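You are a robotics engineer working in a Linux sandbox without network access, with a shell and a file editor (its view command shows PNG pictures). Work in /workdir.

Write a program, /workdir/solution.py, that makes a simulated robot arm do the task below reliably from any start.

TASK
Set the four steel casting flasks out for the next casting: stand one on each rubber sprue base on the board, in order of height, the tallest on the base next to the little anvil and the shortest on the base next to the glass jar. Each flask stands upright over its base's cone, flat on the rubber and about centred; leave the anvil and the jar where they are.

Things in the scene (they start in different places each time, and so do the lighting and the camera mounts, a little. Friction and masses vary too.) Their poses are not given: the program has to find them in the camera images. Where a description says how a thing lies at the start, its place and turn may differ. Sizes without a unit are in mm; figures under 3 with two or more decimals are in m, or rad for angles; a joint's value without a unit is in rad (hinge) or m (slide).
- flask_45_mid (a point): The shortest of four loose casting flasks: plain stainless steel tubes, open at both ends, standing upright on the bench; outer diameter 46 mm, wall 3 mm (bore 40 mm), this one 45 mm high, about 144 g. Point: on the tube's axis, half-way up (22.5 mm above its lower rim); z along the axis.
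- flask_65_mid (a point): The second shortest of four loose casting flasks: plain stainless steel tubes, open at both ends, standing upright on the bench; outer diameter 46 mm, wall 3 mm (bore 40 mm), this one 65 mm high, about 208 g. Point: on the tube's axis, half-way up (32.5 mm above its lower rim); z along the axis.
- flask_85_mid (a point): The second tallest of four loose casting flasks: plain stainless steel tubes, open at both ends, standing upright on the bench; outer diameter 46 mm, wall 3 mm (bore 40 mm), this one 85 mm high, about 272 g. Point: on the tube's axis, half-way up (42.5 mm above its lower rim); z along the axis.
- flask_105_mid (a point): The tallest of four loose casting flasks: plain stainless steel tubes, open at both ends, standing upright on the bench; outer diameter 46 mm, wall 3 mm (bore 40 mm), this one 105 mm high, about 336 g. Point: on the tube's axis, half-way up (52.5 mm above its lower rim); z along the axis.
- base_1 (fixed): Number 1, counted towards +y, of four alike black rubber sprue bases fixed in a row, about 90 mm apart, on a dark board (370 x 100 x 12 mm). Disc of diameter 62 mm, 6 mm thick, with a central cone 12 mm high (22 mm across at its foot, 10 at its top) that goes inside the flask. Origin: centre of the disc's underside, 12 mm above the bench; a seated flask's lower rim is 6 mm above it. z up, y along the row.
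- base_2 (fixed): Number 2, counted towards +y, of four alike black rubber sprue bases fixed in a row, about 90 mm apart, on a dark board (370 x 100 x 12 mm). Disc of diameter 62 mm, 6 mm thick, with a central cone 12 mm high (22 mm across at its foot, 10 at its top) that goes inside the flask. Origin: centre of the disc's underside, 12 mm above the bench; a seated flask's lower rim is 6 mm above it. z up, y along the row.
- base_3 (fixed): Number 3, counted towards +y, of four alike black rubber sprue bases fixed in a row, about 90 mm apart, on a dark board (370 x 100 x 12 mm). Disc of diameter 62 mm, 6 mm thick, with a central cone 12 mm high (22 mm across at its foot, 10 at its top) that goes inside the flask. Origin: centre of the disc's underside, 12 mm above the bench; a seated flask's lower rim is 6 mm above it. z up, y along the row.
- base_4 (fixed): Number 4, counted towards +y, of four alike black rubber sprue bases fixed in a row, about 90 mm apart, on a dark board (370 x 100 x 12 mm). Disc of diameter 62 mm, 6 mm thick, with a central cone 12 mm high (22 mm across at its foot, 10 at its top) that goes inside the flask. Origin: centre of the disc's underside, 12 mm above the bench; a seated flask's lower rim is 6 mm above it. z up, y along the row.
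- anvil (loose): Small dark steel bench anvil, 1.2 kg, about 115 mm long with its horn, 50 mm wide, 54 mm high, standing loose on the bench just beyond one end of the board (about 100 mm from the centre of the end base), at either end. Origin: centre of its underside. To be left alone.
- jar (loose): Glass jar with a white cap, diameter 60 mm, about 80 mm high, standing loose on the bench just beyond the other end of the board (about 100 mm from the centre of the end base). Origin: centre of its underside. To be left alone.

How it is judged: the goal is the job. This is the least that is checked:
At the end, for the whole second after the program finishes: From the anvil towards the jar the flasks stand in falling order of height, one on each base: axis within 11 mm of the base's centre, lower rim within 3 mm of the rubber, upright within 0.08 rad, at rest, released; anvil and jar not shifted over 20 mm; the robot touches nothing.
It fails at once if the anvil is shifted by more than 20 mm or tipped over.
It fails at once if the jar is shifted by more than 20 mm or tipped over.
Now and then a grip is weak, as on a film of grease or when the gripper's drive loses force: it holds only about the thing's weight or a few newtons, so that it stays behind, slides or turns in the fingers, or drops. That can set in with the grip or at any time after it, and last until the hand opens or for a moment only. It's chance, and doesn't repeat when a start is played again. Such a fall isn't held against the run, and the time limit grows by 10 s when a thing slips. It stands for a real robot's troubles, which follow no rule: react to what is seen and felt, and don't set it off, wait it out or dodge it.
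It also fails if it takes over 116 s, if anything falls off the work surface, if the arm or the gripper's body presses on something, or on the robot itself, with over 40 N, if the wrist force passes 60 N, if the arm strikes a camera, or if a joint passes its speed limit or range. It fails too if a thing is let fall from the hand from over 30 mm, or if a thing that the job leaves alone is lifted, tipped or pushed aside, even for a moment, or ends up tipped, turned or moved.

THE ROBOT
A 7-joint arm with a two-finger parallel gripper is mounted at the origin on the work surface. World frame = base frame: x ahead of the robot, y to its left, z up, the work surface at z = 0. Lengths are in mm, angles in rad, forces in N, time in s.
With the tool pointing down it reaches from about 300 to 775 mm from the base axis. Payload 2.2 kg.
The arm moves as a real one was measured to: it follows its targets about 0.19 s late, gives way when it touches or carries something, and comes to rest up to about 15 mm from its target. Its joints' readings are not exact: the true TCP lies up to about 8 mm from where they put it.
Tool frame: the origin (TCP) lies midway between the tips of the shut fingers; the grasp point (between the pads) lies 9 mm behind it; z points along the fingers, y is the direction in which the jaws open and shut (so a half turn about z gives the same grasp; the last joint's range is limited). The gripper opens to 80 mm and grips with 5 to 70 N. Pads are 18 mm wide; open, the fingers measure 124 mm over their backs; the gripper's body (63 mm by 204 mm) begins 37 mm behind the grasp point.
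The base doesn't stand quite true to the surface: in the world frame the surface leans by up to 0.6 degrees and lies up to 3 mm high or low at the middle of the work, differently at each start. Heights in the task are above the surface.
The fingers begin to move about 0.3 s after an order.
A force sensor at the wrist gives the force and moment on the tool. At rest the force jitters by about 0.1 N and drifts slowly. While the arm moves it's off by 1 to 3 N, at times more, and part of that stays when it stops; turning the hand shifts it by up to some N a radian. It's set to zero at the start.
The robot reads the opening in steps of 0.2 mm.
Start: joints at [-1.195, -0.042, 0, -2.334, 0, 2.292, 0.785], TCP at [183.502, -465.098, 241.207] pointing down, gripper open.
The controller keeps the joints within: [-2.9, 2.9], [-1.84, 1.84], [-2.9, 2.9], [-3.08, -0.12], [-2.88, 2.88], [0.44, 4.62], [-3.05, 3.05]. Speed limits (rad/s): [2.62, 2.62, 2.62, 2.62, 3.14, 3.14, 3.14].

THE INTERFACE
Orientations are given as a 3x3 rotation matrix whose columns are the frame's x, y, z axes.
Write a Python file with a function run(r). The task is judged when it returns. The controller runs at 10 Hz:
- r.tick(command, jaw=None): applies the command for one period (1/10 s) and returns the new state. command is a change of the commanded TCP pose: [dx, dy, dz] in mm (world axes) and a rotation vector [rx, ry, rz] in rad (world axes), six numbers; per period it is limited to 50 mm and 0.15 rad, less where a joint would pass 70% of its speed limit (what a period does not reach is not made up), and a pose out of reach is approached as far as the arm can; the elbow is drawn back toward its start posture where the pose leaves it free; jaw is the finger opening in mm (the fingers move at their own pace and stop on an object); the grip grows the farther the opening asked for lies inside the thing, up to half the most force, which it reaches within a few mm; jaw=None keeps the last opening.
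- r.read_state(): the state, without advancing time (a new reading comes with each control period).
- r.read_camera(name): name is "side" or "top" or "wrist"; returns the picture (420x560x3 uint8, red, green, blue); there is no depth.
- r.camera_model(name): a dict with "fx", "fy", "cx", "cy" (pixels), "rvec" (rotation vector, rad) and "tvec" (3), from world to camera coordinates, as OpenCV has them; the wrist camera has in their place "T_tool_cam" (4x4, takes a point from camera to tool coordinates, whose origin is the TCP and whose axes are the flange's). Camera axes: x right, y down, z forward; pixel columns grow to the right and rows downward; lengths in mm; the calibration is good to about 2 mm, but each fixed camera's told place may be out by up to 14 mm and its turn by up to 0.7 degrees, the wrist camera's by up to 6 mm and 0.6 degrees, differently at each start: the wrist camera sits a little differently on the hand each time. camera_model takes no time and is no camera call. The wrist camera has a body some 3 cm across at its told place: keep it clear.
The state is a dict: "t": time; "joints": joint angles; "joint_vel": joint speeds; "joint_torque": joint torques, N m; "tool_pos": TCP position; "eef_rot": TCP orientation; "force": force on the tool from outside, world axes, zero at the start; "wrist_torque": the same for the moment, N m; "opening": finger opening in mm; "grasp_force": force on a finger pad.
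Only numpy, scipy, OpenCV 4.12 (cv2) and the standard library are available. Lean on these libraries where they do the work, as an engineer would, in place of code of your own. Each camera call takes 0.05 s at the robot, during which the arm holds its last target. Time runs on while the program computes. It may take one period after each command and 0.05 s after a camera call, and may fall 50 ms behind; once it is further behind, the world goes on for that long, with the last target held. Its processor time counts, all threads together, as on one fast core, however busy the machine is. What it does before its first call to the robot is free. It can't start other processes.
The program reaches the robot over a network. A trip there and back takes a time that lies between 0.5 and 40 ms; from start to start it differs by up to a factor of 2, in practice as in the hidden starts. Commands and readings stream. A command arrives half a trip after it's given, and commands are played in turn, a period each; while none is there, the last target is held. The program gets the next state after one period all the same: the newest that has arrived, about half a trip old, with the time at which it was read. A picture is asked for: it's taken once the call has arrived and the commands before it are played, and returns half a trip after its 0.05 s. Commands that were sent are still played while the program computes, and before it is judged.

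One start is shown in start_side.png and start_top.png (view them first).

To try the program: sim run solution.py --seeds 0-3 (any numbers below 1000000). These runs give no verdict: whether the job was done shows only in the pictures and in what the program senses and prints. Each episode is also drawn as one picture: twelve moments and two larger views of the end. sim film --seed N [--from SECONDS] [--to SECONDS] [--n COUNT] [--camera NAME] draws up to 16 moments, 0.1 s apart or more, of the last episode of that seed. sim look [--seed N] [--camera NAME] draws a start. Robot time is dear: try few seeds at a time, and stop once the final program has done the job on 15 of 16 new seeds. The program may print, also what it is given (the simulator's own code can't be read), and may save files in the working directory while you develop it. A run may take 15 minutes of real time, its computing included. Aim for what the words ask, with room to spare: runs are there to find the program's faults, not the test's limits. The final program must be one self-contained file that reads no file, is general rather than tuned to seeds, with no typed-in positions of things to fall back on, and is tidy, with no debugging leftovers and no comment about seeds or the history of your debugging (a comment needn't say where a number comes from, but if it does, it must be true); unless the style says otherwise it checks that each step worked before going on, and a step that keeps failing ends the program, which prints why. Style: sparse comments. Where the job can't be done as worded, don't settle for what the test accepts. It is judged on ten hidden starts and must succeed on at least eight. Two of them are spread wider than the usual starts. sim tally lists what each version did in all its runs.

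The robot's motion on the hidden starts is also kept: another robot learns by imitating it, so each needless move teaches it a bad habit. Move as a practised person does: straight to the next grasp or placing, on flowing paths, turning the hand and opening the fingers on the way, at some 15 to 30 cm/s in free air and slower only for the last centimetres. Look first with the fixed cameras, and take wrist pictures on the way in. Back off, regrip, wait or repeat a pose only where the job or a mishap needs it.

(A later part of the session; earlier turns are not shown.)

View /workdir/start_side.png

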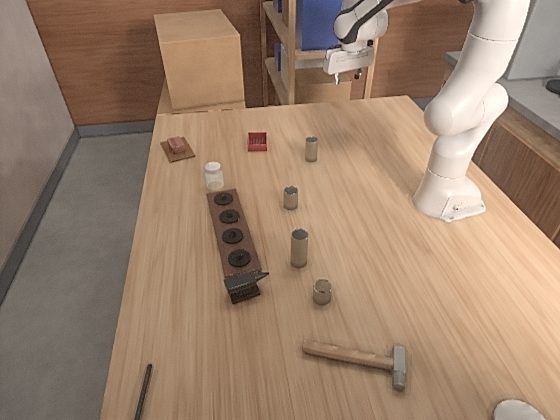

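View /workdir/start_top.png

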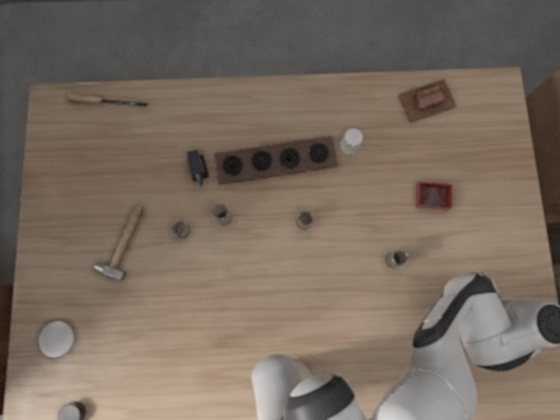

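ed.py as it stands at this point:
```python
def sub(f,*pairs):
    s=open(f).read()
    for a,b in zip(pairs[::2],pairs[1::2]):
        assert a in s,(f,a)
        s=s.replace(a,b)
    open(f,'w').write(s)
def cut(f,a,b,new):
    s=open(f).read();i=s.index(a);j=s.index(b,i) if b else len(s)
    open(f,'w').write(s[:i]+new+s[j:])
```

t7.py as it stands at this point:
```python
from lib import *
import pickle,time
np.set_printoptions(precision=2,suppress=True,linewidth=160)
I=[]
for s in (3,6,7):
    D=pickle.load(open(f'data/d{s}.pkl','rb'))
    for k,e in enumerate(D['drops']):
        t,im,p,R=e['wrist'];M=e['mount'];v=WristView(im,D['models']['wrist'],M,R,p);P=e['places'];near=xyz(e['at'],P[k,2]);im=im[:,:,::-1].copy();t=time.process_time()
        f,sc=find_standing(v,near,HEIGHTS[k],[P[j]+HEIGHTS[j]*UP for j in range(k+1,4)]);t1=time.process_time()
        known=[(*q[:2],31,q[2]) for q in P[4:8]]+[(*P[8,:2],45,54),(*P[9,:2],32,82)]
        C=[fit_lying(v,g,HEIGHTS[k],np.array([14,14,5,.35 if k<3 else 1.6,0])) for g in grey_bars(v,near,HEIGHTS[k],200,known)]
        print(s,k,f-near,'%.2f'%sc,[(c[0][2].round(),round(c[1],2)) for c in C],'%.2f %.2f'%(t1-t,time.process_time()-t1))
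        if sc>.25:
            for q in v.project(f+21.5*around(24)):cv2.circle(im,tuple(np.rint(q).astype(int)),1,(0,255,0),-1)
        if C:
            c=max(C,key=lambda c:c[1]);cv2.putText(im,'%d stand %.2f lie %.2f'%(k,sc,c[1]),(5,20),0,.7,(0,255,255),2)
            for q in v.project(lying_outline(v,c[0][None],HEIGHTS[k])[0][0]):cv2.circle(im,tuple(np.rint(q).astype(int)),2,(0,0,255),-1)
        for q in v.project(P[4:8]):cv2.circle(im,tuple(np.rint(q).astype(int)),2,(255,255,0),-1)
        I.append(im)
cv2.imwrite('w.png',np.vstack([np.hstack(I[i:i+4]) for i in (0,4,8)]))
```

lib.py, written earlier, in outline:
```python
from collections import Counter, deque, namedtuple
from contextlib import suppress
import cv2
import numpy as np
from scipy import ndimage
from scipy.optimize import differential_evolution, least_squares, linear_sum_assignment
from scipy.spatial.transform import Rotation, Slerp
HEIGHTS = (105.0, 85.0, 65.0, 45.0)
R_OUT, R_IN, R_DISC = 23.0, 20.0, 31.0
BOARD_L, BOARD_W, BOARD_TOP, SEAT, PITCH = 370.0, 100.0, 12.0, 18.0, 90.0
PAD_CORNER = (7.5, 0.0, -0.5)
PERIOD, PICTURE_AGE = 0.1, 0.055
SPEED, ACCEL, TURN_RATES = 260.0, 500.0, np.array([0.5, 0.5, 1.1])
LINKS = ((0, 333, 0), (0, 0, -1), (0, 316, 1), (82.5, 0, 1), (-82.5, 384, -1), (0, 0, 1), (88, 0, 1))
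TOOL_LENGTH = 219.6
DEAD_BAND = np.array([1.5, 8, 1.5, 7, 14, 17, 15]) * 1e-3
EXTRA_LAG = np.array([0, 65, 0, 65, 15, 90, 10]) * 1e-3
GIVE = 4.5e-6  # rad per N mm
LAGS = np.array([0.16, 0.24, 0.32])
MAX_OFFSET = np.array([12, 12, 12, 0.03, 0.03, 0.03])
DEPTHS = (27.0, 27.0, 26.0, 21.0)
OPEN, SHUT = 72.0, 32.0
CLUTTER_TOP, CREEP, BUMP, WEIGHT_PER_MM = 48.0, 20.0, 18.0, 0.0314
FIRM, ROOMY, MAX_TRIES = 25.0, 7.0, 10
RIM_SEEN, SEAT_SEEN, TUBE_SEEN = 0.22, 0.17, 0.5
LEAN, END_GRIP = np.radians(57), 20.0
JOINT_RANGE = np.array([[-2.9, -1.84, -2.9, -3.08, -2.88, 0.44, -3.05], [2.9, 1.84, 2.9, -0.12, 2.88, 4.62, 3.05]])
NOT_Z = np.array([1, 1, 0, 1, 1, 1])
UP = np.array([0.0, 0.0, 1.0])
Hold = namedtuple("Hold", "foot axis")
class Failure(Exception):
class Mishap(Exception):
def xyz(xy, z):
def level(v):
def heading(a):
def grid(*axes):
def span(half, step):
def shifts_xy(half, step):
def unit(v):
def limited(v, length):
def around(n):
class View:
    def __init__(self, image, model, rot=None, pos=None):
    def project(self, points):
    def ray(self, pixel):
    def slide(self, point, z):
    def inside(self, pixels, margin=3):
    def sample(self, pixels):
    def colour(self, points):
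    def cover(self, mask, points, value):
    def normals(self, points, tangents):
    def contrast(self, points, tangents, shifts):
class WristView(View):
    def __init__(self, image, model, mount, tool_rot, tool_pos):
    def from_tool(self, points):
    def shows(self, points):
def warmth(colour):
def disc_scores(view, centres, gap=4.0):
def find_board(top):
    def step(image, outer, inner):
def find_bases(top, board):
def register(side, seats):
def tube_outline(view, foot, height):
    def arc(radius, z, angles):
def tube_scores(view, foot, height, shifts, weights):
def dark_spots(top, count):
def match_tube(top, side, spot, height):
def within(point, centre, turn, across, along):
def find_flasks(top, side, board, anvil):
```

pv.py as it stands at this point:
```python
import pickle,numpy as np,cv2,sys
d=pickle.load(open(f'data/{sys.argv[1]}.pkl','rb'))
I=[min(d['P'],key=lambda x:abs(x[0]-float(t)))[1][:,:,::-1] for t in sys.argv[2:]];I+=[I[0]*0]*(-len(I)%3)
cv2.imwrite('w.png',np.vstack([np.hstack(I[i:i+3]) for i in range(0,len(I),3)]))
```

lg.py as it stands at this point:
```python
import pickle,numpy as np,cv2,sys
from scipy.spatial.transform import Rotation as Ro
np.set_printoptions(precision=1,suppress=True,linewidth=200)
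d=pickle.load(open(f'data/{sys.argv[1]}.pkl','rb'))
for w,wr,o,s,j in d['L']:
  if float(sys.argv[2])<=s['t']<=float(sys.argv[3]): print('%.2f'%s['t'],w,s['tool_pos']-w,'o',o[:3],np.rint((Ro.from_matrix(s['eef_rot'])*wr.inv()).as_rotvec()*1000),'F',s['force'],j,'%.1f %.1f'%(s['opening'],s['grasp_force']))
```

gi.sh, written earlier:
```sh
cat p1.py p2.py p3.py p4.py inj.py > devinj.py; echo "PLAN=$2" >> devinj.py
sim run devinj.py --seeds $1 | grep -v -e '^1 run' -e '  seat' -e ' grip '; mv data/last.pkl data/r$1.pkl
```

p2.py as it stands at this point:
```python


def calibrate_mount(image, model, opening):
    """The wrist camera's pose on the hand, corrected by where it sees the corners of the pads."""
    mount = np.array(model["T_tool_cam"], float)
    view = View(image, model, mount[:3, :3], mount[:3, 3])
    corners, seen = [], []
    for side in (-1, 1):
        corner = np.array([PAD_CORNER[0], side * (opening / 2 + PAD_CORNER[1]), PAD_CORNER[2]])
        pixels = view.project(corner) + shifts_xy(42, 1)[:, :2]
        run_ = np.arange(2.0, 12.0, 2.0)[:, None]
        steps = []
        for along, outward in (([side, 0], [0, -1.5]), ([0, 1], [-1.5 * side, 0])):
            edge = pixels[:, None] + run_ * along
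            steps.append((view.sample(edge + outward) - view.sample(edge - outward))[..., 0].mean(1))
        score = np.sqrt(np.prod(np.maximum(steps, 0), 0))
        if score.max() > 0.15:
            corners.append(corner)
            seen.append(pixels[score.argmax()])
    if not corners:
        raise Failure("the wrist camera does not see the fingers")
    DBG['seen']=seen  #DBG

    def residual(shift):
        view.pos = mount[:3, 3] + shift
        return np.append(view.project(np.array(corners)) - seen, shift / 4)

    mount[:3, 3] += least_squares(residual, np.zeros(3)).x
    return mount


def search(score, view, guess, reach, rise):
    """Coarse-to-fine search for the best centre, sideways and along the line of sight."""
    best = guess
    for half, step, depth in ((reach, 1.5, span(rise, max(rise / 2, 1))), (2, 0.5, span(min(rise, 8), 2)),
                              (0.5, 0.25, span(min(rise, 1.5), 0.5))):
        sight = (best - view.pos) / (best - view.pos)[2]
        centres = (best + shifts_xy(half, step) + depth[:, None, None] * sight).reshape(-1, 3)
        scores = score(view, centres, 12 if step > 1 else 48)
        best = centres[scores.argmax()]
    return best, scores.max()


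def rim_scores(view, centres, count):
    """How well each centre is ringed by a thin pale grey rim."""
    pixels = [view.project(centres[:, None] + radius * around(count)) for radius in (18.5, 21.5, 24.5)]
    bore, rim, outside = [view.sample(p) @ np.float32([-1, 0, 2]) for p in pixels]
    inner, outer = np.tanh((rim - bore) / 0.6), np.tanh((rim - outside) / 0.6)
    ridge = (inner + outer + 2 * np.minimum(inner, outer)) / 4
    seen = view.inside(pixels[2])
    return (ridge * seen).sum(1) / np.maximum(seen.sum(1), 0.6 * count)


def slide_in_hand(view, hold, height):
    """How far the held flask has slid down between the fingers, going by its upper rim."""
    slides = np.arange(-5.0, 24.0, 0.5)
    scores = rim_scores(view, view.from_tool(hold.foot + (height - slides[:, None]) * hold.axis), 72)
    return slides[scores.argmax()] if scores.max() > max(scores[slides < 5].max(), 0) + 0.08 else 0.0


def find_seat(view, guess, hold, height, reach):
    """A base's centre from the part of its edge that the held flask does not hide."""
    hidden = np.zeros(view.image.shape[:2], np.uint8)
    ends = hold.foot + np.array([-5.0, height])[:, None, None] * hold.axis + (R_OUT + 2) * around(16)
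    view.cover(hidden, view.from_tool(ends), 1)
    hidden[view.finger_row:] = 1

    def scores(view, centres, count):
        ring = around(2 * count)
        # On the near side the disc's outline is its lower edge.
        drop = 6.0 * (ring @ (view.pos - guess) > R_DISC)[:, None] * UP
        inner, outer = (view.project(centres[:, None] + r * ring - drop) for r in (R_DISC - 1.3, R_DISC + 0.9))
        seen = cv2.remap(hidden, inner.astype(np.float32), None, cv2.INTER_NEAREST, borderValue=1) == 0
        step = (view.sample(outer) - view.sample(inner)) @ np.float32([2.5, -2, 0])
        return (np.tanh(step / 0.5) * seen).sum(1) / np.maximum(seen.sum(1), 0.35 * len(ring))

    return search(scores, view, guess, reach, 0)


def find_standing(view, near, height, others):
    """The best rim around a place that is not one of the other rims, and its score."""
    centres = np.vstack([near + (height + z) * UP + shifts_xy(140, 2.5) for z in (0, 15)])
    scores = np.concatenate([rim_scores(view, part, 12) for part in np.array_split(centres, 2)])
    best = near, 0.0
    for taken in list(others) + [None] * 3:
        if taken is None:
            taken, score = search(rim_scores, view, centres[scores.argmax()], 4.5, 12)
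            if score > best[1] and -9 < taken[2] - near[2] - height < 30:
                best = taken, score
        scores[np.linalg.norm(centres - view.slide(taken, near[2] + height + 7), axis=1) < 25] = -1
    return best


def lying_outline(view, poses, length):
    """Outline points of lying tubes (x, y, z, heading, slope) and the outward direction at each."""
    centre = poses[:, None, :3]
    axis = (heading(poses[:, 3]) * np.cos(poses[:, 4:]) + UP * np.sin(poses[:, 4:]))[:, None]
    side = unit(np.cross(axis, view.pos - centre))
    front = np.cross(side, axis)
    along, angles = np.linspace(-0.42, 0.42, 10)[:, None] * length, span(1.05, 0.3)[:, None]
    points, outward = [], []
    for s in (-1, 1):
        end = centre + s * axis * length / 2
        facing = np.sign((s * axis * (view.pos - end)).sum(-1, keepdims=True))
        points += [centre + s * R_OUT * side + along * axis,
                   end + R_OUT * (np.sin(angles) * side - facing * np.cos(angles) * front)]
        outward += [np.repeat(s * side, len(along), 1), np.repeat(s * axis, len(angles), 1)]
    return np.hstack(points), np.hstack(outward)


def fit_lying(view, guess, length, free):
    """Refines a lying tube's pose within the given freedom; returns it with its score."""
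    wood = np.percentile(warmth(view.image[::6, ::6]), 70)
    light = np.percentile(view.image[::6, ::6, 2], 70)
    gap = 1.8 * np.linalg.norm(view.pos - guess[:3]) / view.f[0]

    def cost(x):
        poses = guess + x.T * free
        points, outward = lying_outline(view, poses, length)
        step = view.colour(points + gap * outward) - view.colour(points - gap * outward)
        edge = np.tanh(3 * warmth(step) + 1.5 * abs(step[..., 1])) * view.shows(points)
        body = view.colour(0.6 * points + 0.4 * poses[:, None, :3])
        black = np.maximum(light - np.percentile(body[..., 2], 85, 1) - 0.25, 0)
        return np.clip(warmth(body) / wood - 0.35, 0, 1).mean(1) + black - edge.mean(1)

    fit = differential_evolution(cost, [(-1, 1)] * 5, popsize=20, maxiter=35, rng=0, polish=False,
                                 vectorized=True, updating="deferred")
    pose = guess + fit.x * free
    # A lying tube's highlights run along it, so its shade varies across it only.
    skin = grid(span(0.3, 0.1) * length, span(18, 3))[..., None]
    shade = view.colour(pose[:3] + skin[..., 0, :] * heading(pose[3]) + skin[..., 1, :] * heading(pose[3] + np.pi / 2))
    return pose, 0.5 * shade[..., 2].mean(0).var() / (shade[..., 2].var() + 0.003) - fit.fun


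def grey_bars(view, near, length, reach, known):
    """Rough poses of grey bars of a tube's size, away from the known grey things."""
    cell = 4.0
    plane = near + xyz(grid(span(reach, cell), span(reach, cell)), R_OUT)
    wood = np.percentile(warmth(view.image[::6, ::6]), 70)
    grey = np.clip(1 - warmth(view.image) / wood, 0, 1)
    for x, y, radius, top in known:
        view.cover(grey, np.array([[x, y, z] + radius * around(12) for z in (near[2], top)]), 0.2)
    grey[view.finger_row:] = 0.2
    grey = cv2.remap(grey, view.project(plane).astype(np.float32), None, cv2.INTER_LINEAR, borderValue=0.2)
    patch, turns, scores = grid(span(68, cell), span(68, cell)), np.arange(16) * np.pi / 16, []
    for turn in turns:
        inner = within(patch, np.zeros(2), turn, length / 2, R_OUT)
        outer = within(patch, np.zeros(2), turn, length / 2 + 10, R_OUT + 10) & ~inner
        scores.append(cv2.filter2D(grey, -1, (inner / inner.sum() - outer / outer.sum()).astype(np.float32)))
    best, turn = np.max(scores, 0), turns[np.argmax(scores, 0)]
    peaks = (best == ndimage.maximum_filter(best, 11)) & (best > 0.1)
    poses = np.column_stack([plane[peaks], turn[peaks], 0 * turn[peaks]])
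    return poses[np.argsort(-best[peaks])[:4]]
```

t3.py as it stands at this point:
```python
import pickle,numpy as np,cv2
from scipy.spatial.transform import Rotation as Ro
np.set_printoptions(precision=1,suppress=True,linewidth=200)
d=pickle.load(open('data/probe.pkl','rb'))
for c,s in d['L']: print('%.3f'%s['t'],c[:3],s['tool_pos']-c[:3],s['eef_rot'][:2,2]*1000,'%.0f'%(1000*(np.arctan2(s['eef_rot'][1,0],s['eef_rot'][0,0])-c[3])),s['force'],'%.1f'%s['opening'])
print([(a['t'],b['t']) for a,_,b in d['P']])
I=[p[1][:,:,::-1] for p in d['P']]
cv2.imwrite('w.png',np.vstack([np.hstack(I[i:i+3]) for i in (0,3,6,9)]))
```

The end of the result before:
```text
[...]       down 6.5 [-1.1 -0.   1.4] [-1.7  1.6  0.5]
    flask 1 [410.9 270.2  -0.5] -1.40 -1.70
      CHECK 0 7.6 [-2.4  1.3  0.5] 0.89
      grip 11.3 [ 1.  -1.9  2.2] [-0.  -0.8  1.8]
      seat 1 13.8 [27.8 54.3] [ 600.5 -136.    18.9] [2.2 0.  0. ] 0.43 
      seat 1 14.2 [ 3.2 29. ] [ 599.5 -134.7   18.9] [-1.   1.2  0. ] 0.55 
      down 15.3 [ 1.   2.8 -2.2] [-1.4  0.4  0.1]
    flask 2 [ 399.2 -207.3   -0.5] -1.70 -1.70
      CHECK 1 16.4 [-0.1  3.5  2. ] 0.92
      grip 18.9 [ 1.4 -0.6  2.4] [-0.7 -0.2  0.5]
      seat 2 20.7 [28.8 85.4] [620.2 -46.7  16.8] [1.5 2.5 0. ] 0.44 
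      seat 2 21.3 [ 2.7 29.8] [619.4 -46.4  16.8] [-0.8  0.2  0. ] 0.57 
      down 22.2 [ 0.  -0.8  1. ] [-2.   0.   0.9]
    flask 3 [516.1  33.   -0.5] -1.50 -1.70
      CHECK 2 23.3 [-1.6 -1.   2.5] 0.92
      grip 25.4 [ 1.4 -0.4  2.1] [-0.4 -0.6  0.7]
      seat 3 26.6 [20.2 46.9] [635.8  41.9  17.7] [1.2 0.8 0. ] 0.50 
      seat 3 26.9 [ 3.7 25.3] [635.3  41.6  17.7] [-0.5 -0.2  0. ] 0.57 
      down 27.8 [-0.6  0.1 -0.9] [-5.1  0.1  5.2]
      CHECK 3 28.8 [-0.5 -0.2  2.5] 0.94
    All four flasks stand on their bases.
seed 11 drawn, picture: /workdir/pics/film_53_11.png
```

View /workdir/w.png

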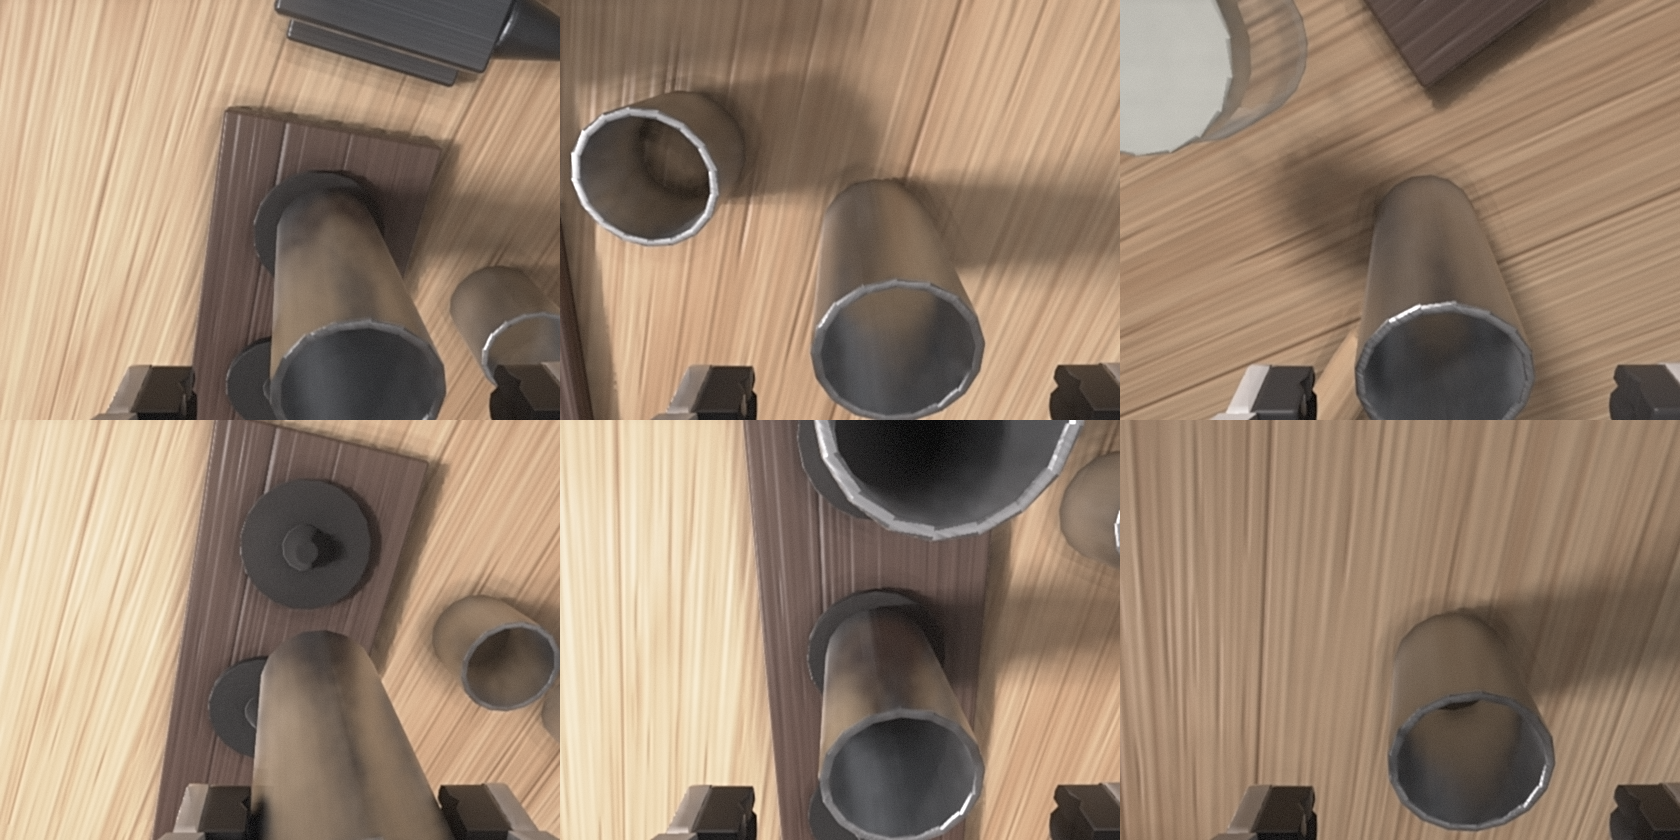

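```bash
cd /workdir; python3 - <<'E'
from ed import *
sub('p2.py',"""    bore, rim, outside = [view.sample(p) @ np.float32([-1, 0, 2]) for p in pixels]
    inner, outer = np.tanh((rim - bore) / 0.6), np.tanh((rim - outside) / 0.6)
""","""    bore, rim, outside = [view.sample(p) for p in pixels]
    inner, outer = [np.tanh((np.maximum(d[..., 2], -0.7 * warmth(d)) - warmth(d)) / 0.45) for d in (rim - bore, rim - outside)]
""","12 if step > 1 else 48","12 if half > 15 else 24 if step > 1 else 48")
E
cat p1.py p2.py p3.py p4.py > lib.py; OMP_NUM_THREADS=1 python3 t7.py | cut -c1-36; cat > t8.py <<'E'
from lib import *
import pickle,time
m=pickle.load(open('data/probe.pkl','rb'))['m'];M=calibrate_mount(cv2.imread('wl/1.png')[:,:,::-1],m,80.4);d=pickle.load(open('data/r1.pkl','rb'))
for t,g in ((12.1,(681.7,-5.6,123)),(13.4,(493.5,25.7,86)),(20.1,(666,86,103)),(22.2,(411,-197,65))):
    _,im,p,R=min(d['P'],key=lambda x:abs(x[0]-t));v=WristView(im,m,M,R,p);t=time.process_time();b=search(rim_scores,v,np.array(g,float),27,10);t=time.process_time()-t
    print(search(rim_scores,v,np.array(g,float),12,8),b,t)
E
OMP_NUM_THREADS=1 python3 t8.py; bash gi.sh 12 "{1:('drop',8)}" | grep -v ' rim'; bash gi.sh 13 "{0:('drop',16)}" | grep -v ' rim';  bash gi.sh 14 "{2:('drop',8)}" | grep -v ' rim'
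```

```text
3 0 [ 20.89  51.69 111.  ] 0.11 [(np
3 1 [-101.24  -17.21  105.5 ] 0.11 [
3 2 [-107.7   133.78   74.5 ] 0.22 [
3 3 [ 3.    3.25 45.  ] 0.90 [(np.fl
6 0 [-13.43   5.62  98.5 ] 0.89 [(np
6 1 [-109.6   127.51   98.5 ] 0.84 [
6 2 [-106.23   20.68   82.5 ] 0.16 [
6 3 [-51.84 -17.93  44.5 ] 0.46 [(np
7 0 [ -1.06   3.67 104.5 ] 0.90 [(np
7 1 [ 18.26 -27.84 100.5 ] 0.17 [(np
7 2 [-38.26  47.55  89.5 ] 0.14 [(np
7 3 [-17.66  14.69  45.5 ] 0.88 [(np
(array([678.79942391,  -5.34076433, 124.        ]), np.float64(0.5883278682314116)) (array([678.7059584 ,  -5.29627077, 124.        ]), np.float64(0.587994542615167)) 0.03263248499999993
(array([493.33474667,  26.04773796,  85.5       ]), np.float64(0.7579336398985328)) (array([493.33474667,  26.04773796,  85.5       ]), np.float64(0.7579336398985328)) 0.029723714000000068
(array([665.20265285,  86.98428246, 101.        ]), np.float64(0.7191131787422376)) (array([665.20265285,  86.98428246, 101.        ]), np.float64(0.7191131787422376)) 0.02696031100000007
(array([ 411.25, -196.75,   65.  ]), np.float64(0.7734435399373373)) (array([ 411.25, -196.75,   65.  ]), np.float64(0.7734435399373373)) 0.028536011000000028
seed 12: ran (34.77 s, 1.73 s of it while the program computed)
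  peaks (forces smoothed over 0.04 s; joint_speed as a share of its limit): {'wrist_N': 5.52, 'joint_speed': 0.47}
  printed:
    flask 0 [541.3 -90.1   0. ] -1.50 -1.70
      down 7.1 [-0.6 -0.1  1.9] [-2.2  1.1  1.1]
    flask 1 [336.8 356.7  -0.5] -1.20 -1.60
      CHECK 0 8.2 [-0.6 -0.1 -0.5] 0.91
      WEAK 13.3 0.0 [ 2.   0.5 -1.3] 0 (np.float64(396.79991748849403), np.float64(27.447251872194144))
    The 85 mm flask: it slipped out of the fingers.
      FIND 1 15.8 [419.1 421.   89.5] 0.26
    flask 1 [419.1 421.    4.5] -1.18 -1.58
    The 85 mm flask: the fingers did not close on it.
      FIND 1 21.2 [445.3 573.6  79. ] 0.26
    flask 1 [445.3 573.6  -6. ] -1.02 -1.52
    The 85 mm flask: it is not where it was expected.
      FIND 1 25.5 [449.6 683.6  93. ] 0.24
    flask 1 [449.6 683.6   8. ] -1.00 -1.60
    The 85 mm flask: the fingers did not close on it.
      FIND 1 30.4 [439.6 769.6  98. ] 0.30
        bar [499.7 815.6  23. ] 0.04 -0.03 0.25
        bar [399.6 518.1  21. ] 0.61 0.03 0.22
        bar [209.6 661.7  24. ] 1.24 -0.01 0.31
      FIND 1 33.0 [441.4 547.1  87. ] 0.10
        bar [409.4 522.4  23.8] 0.69 -0.03 0.26
        bar [500.6 816.3  23.4] 0.01 -0.03 0.31
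        bar [646.7 819.   22.3] 0.03 -0.02 0.18
        bar [615.4 818.6  22.2] 0.03 -0.02 0.21
    Stopped: the 85 mm flask is nowhere to be seen.
seed 12 drawn, picture: /workdir/pics/film_54_12.png
seed 13: ran (76.69 s, 1.01 s of it while the program computed)
  peaks (forces smoothed over 0.04 s; joint_speed as a share of its limit): {'wrist_N': 5.8, 'joint_speed': 0.45}
  printed:
    flask 0 [ 453.2 -325.3    0. ] -1.40 -1.60
      WEAK 6.0 0.0 [1.1 1.  0.8] 0 (np.float64(292.6862766469129), np.float64(63.204492236774854))
    The 105 mm flask: it slipped out of the fingers.
      FIND 0 8.2 [406.3 -43.5 130.5] 0.16
        bar [437.2 -55.9  24.6] 0.17 -0.00 0.81
    flask 1 [453.4   0.9   3. ] -1.63 -1.63
    The 85 mm flask: it is not where it was expected.
      FIND 1 12.5 [419.8   4.7  84.5] 0.83
    flask 1 [419.8   4.7  -0.5] -1.63 -1.63
      down 17.9 [ 0.3  0.2 -2.2] [-1.6  0.6  1. ]
    flask 0 [437.2 -55.9   3. ] None
        bar [444.8 -47.9  24.7] 0.17 -0.03 0.82
      MOVE 21.5 [436.9 -49.2  18.9] 0.16972359848538665 [396.9 -49.2  26. ] 1.4766187938573503
      TIP 27.4 [398.4 -49.2  26. ] 1.4766187938573503 False
      UP 36.0 [  1.6   0.2 -14.2] [2.1 0.2 0.3] [ 0.2  0.2  0.  -2.5 -0.8  2.4  0.3]
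    flask 0 [407.3  28.2   3. ] 1.48 1.48
      CHECK 1 38.2 [ 11.6  -8.9 -17.5] 0.00
      down 43.0 [ 0.5 -0.6  2. ] [ 0.3 -2.   2.5]
      FIND 1 45.4 [580.8 164.1 105. ] 0.94
    flask 1 [580.8 164.1  20. ] 1.48 1.48
      CHECK 0 45.8 [ 1.6 -1.3 -9. ] 0.81
      down 49.8 [0.6 0.6 0.8] [ 1.2 -0.8 -0.7]
    flask 0 [592.6 251.7  11.8] 1.48 1.48
      CHECK 1 50.9 [0.5 1.2 0. ] 0.82
    flask 0 [496.  227.9   3. ] 1.48 1.48
      down 60.5 [ 0.4  0.5 -1.8] [ 0.6 -1.1  0.2]
    flask 2 [430.1 152.2   3. ] 1.08 1.38
      CHECK 0 61.6 [1.2 0.4 0.5] 0.77
      down 66.7 [-0.   0.6  0.6] [ 0.6 -1.2 -0. ]
    flask 3 [422.4 259.3   3. ] 1.48 1.48
      CHECK 2 67.8 [ 0.5 -0.6 -1. ] 0.83
      down 73.8 [ 0.9  0.7 -0.4] [ 1.4 -1.4  0.1]
      CHECK 3 74.8 [ 2.1  0.1 -1.5] 0.86
    All four flasks stand on their bases.
seed 13 drawn, picture: /workdir/pics/film_55_13.png
seed 14: ran (57.42 s, 0.78 s of it while the program computed)
  peaks (forces smoothed over 0.04 s; joint_speed as a share of its limit): {'wrist_N': 7.26, 'joint_speed': 0.41}
  printed:
    flask 0 [394.1 333.3   0. ] -1.30 -1.40
      down 9.0 [-1.6  0.4  3.3] [-2.1  0.7  1.3]
    flask 1 [ 457.3 -241.2   -0.5] -1.70 -1.50
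      CHECK 0 10.1 [-2.4  0.2 -2.5] 0.92
      down 16.8 [ 1.5 -1.9  0.4] [-1.7  0.3  0.9]
    flask 2 [ 536.9 -184.8   -0.5] -1.40 -1.40
      CHECK 1 17.9 [-0.5 -2.1 -3. ] 0.95
      WEAK 21.6 0.0 [ 0.4  0.4 -1. ] 0 (np.float64(66.6323054295114), np.float64(50.96227095206781))
    The 65 mm flask: it slipped out of the fingers.
      FIND 2 23.9 [655.8 -74.3  76.5] 0.19
        bar [ 550.6 -135.2   23.2] 0.26 0.02 0.77
        bar [727.4   3.7  33.4] 0.14 -0.29 0.24
        bar [635.3 -46.7  38.8] 1.73 -0.11 0.31
    flask 2 [ 550.6 -135.2   -0.5] None
        bar [ 550.3 -132.8   23.8] 0.25 0.03 0.83
      MOVE 26.5 [ 550.3 -132.8   17.8] 0.25491329062687046 [510.3 -92.8  22.5] 1.4200735545086633
      TIP 32.3 [511.4 -94.2  22.5] 1.4200735545086633 False
      UP 40.2 [ 2.5  1.8 -3.8] [-3.7 -0.4 10. ] [ 0.4  0.5 -0.4 -2.2 -0.6  2.5 -0. ]
    flask 2 [522.5 -35.7  -0.5] 1.32 1.62
      down 46.6 [0.8 0.4 0.1] [-1.   1.   1.2]
    flask 3 [404.1 172.5  -0.5] 1.62 1.72
      CHECK 2 47.7 [ 1.   0.5 -1. ] 0.84
      down 54.5 [-0.4  0.7  1.5] [-1.5  0.7  1.2]
      CHECK 3 55.5 [ 0.1  1.7 -1. ] 0.85
    All four flasks stand on their bases.
seed 14 drawn, picture: /workdir/pics/film_56_14.png
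```

```bash
cd /workdir; python3 pv.py r12 15.8 21.2 33; cp w.png w1.png; python3 pv.py r13 8.2 38.2 45.4;  python3 -c "
import cv2,numpy as np
cv2.imwrite('w.png',np.vstack([cv2.imread('w1.png'),cv2.imread('w.png')]))"; sim film --seed 12 --from 12.4 --to 17 --n 12 --camera side; cp $(ls -t pics/part* | head -1) z.png; python3 lg.py r12 11.9 14.2; python3 lg.py r13 30.5 36.2 | awk 'NR%2'
```

View /workdir/w.png

View /workdir/z.png

```text
picture: /workdir/pics/part_2_12.png
11.95 [328.5 364.2  53.5] [ 2.1 -2.3  2. ] o [ 2.1 -2.3  2. ] [-4. -7.  1.] F [-0.5  0.2  0.1] 32.0 58.8 0.0
12.05 [328.5 364.2  53.5] [ 2.  -1.6  2.2] o [ 0. -0.  0.] [-4. -8.  1.] F [-0.6 -0.2  0.1] 32.0 48.8 0.2
12.15 [328.5 364.2  53.5] [ 1.6 -1.   2.2] o [ 0. -0.  0.] [-3. -8. -1.] F [-0.  -0.7  0.8] 32.0 45.6 35.0
12.25 [328.5 364.2  56. ] [ 1.6 -0.9 -0.4] o [ 1.6 -0.9  2.1] [-4. -8. -4.] F [-1.5 -1.   2.2] 32.0 45.6 34.9
12.35 [328.5 364.2  63.5] [ 1.9 -0.6 -7.7] o [ 1.9 -0.6  1.9] [-3. -8. -7.] F [-0.3 -0.  -2.8] 32.0 45.6 34.9
12.45 [328.5 364.2  75.7] [  2.   -0.6 -19.3] o [ 2.  -0.6  0.6] [-1. -4. -9.] F [-0.4  0.3 -2.9] 32.0 45.6 34.9
12.55 [329.6 363.   86.3] [  1.   -0.6 -26. ] o [ 2.  -1.8 -1.2] [-5.  3. -7.] F [-0.6  0.8 -3.6] 32.0 45.6 34.9
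12.65 [335.3 356.1  94.4] [ -3.4   5.7 -24.9] o [ 3.3 -2.3 -1.4] [-8.  5. -5.] F [-0.1 -0.2 -2.4] 32.0 45.6 34.9
12.75 [345.6 343.7 100.5] [-11.2  18.3 -18.6] o [ 4.6 -0.6  0.3] [-6.  2. -0.] F [-0.9  0.9 -1.8] 32.0 45.6 34.9
12.85 [359.6 327.  104.7] [-20.9  32.7 -11.4] o [4.8 1.9 2.5] [-2. -2.  8.] F [-1.8  0.3 -0.2] 32.0 45.6 34.9
12.95 [376.1 307.2 107.3] [-29.7  43.   -6.3] o [4.1 2.5 3.3] [ 1. -5. 19.] F [-1.4  1.2 -2.9] 32.0 45.6 34.9
13.05 [392.7 287.3 109.3] [-34.   45.9  -4.6] o [4.1 0.3 2. ] [ 1. -6. 27.] F [ 0.5  0.4 -1.6] 32.0 45.6 34.9
13.15 [409.3 267.4 111.4] [-34.3  43.7  -5.6] o [ 5.3 -3.7 -0.3] [-1. -4. 34.] F [-0.3  0.1 -3. ] 32.0 45.6 34.9
13.25 [425.9 247.5 113.4] [-33.5  40.3  -7.3] o [ 6.3 -7.5 -2.4] [-2. -2. 39.] F [ 2.2 -2.5 -1.7] 32.0 45.6 34.9
13.35 [442.5 227.6 115.4] [-34.2  38.1  -8.5] o [ 5.6 -9.7 -3.6] [-3. -2. 45.] F [ 2.   0.5 -1.3] 32.0 48.4 0.0
13.45 [453.3 214.6 116.7] [-28.3  33.3  -5.1] o [ 5.8 -7.6 -0.9] [ 1. -7. 24.] F [-0.7 -0.3 -1.4] 32.0 49.4 0.0
13.55 [458.5 208.4 117.4] [-16.5  25.2   0.9] o [ 6.8 -2.8  3.8] [  5. -13.   9.] F [ 0.4 -1.2  0.5] 32.0 49.4 0.0
13.65 [458.5 208.4 114.9] [-5.  13.5  7.8] o [5.6 0.8 6.6] [  6. -15.   3.] F [-0.7 -0.7 -0.3] 32.0 45.4 0.0
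13.75 [458.5 208.4 107.4] [-0.   5.8 16.2] o [3.1 2.1 6.9] [  7. -16.  -1.] F [ 0.5 -1.5  0.8] 32.0 36.2 0.0
13.85 [458.5 208.4 110. ] [ 0.   3.2 10.4] o [0.3 2.8 5.3] [  6. -11.  -3.] F [-0.3 -0.6  1.8] 72.0 32.6 0.0
13.95 [458.5 208.4 117.4] [-2.2  2.1 -3.2] o [-2.2  2.1  2.8] [ 1. -0. -3.] F [-0.2 -0.1  0.1] 72.0 32.1 0.0
14.05 [458.3 208.5 129.9] [ -3.7   1.2 -17.7] o [-3.8  1.3  1.9] [-3.  7. -4.] F [-0.2  0.   0. ] 72.0 32.1 0.0
14.15 [457.1 209.5 147.2] [ -2.2   0.4 -31.2] o [-3.5  1.5  0.6] [-5. 12. -4.] F [ 0.3  0.8 -1. ] 72.0 36.1 0.0
30.53 [396.  -74.   23.1] [ 1.4 -0.1  2.4] o [ 1.4 -0.1  2.4] [-2. -8.  6.] F [ 2.5 -1.7 -2.2] 32.0 72.0 0.0
30.73 [396.  -74.   23.1] [ 0.7 -2.1  1.7] o [ 0.7 -2.1  1.7] [-4. -6.  2.] F [ 2.2 -2.5 -1.3] 32.0 72.0 0.0
30.93 [396.  -74.   23.1] [ 0.4 -2.4  1.4] o [ 0.4 -2.4  1.4] [-4. -6.  2.] F [ 2.2 -2.1 -1.2] 32.0 60.3 0.1
31.13 [396.  -74.   23.1] [ 0.6 -1.4  1.3] o [ 0. -0.  0.] [-5. -5.  5.] F [ 2.2 -2.7 -0.2] 32.0 45.8 34.6
31.33 [396.1 -73.5  24.9] [ 0.5 -1.8 -0.6] o [ 0.6 -1.4  1.2] [18. -8.  5.] F [ 2.3 -1.8 -0.3] 32.0 45.8 34.6
31.53 [396.2 -72.8  27.4] [ 2.  -2.8 -3. ] o [ 2.  -2.  -0.2] [39. -1. -1.] F [ 1.8 -2.2 -1.9] 32.0 45.8 34.6
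31.73 [396.3 -71.2  32.4] [ 3.4 -4.7 -8. ] o [ 3.6 -2.9 -2.5] [69. -3. -9.] F [ 2.7 -1.9 -2.2] 32.0 45.8 34.6
31.93 [396.6 -68.3  39.3] [  3.4  -7.5 -11.9] o [ 3.7 -4.3 -4. ] [ 91.  -7. -10.] F [ 1.2 -0.9 -2.7] 32.0 45.8 34.6
32.13 [396.9 -64.5  46.7] [  3.7 -10.6 -11.3] o [ 4.2 -6.1 -2.4] [99. -8. -9.] F [ 2.9 -1.4 -2.5] 32.0 45.8 34.6
32.33 [397.4 -59.9  53.7] [  4.  -11.5  -9.5] o [ 4.5 -6.2 -1. ] [ 98.  -9. -10.] F [ 3.7 -2.1 -3.9] 32.0 45.8 34.5
32.53 [397.9 -54.7  60.3] [  3.7 -11.   -9. ] o [ 4.3 -4.9 -1. ] [101. -15. -11.] F [ 3.7 -1.7 -1.9] 32.0 45.8 34.5
32.73 [398.4 -49.   66.2] [  2.5 -10.   -8.8] o [ 3.1 -3.2 -1.6] [102. -16.  -1.] F [ 1.1 -1.7 -2.9] 32.0 45.8 34.5
32.93 [399.  -42.7  71.6] [ 2.3 -9.7 -7.7] o [ 3.  -2.3 -1.2] [103. -12.   1.] F [ 2.4 -2.  -2.4] 32.0 45.8 34.5
33.13 [399.6 -36.   76.3] [  2.6 -10.6  -6.2] o [ 3.3 -2.6 -0.4] [106. -12.   0.] F [ 1.6 -0.9 -3.3] 32.0 45.8 34.5
33.33 [400.3 -28.8  80.3] [  2.4 -10.9  -4.8] o [ 3.2 -2.5  0.1] [109. -11.   1.] F [ 1.6 -1.5 -4.2] 32.0 45.8 34.5
33.53 [401.  -21.4  83.6] [ 2.  -8.8 -3.7] o [2.9 0.  0.4] [113.  -7.   6.] F [ 3.8 -1.3 -3.6] 32.0 45.8 34.5
33.73 [401.7 -13.7  86.1] [ 2.  -5.9 -2.5] o [2.8 3.3 0.6] [119.  -9.   9.] F [ 3.5 -0.6 -3.8] 32.0 45.8 34.5
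33.93 [402.5  -5.8  87.9] [-0.6 -2.6 -3.5] o [ 0.3  6.8 -1.3] [134. -15.  11.] F [ 2.4 -0.8 -2.4] 32.0 45.8 34.6
34.13 [403.2   2.1  88.8] [-6.7 -3.5 -3.6] o [-5.8  6.  -2.3] [138.  14.   6.] F [ 4.2 -0.8 -1.8] 32.0 45.8 34.6
34.33 [404.    9.9  89. ] [-7.4 -8.   0.5] o [-6.5  1.4  0.9] [123.  19.  -2.] F [ 2.1 -1.9 -2.3] 32.0 45.8 34.6
34.53 [404.6  16.2  88.5] [-7.9 -8.3  1.7] o [-7.2 -0.4  1.2] [100.  14.  -7.] F [ 1.6  0.6 -2.8] 32.0 45.8 34.6
34.73 [404.9  20.3  88. ] [-6.3 -3.6  0.5] o [-5.8  1.7 -0.2] [75. 10. -6.] F [ 2.1  0.1 -3.1] 32.0 45.8 34.6
34.93 [405.1  22.   87.7] [-3.5  0.6 -0.3] o [-3.2  3.2 -0.8] [49.  5. -4.] F [ 2.6  0.2 -2.6] 32.0 45.8 34.6
35.13 [405.2  23.1  87.5] [-1.7  0.9  0. ] o [-1.6  2.3 -0.2] [35.  1. -3.] F [ 2.8  0.5 -2.8] 32.0 45.8 34.6
35.33 [405.2  23.1  79. ] [-0.5  1.7  8.2] o [-0.5  1.9  0. ] [18. -3. -1.] F [ 2.6  0.1 -2.4] 32.0 45.8 34.6
35.53 [405.2  23.1  74.5] [1.1 4.3 7.6] o [1.1 4.3 0. ] [13. -7.  2.] F [ 1.7  0.3 -2.3] 32.0 45.8 34.6
35.73 [405.2  23.1  70.5] [0.8 2.8 5.9] o [0.8 2.8 0. ] [ 7. -1. -1.] F [ 2.6  0.  -2.6] 32.0 45.8 34.6
35.93 [405.2  23.1  66.5] [0.9 0.4 6.8] o [0.9 0.4 0. ] [ 4. -1. -2.] F [ 2.   0.  -0.6] 32.0 45.8 34.6
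36.13 [405.2  23.1  73.2] [ 1.8  0.4 -0.1] o [1.8 0.4 0. ] [ 1. -6.  0.] F [1.9 0.4 2.1] 72.0 45.8 34.6
```

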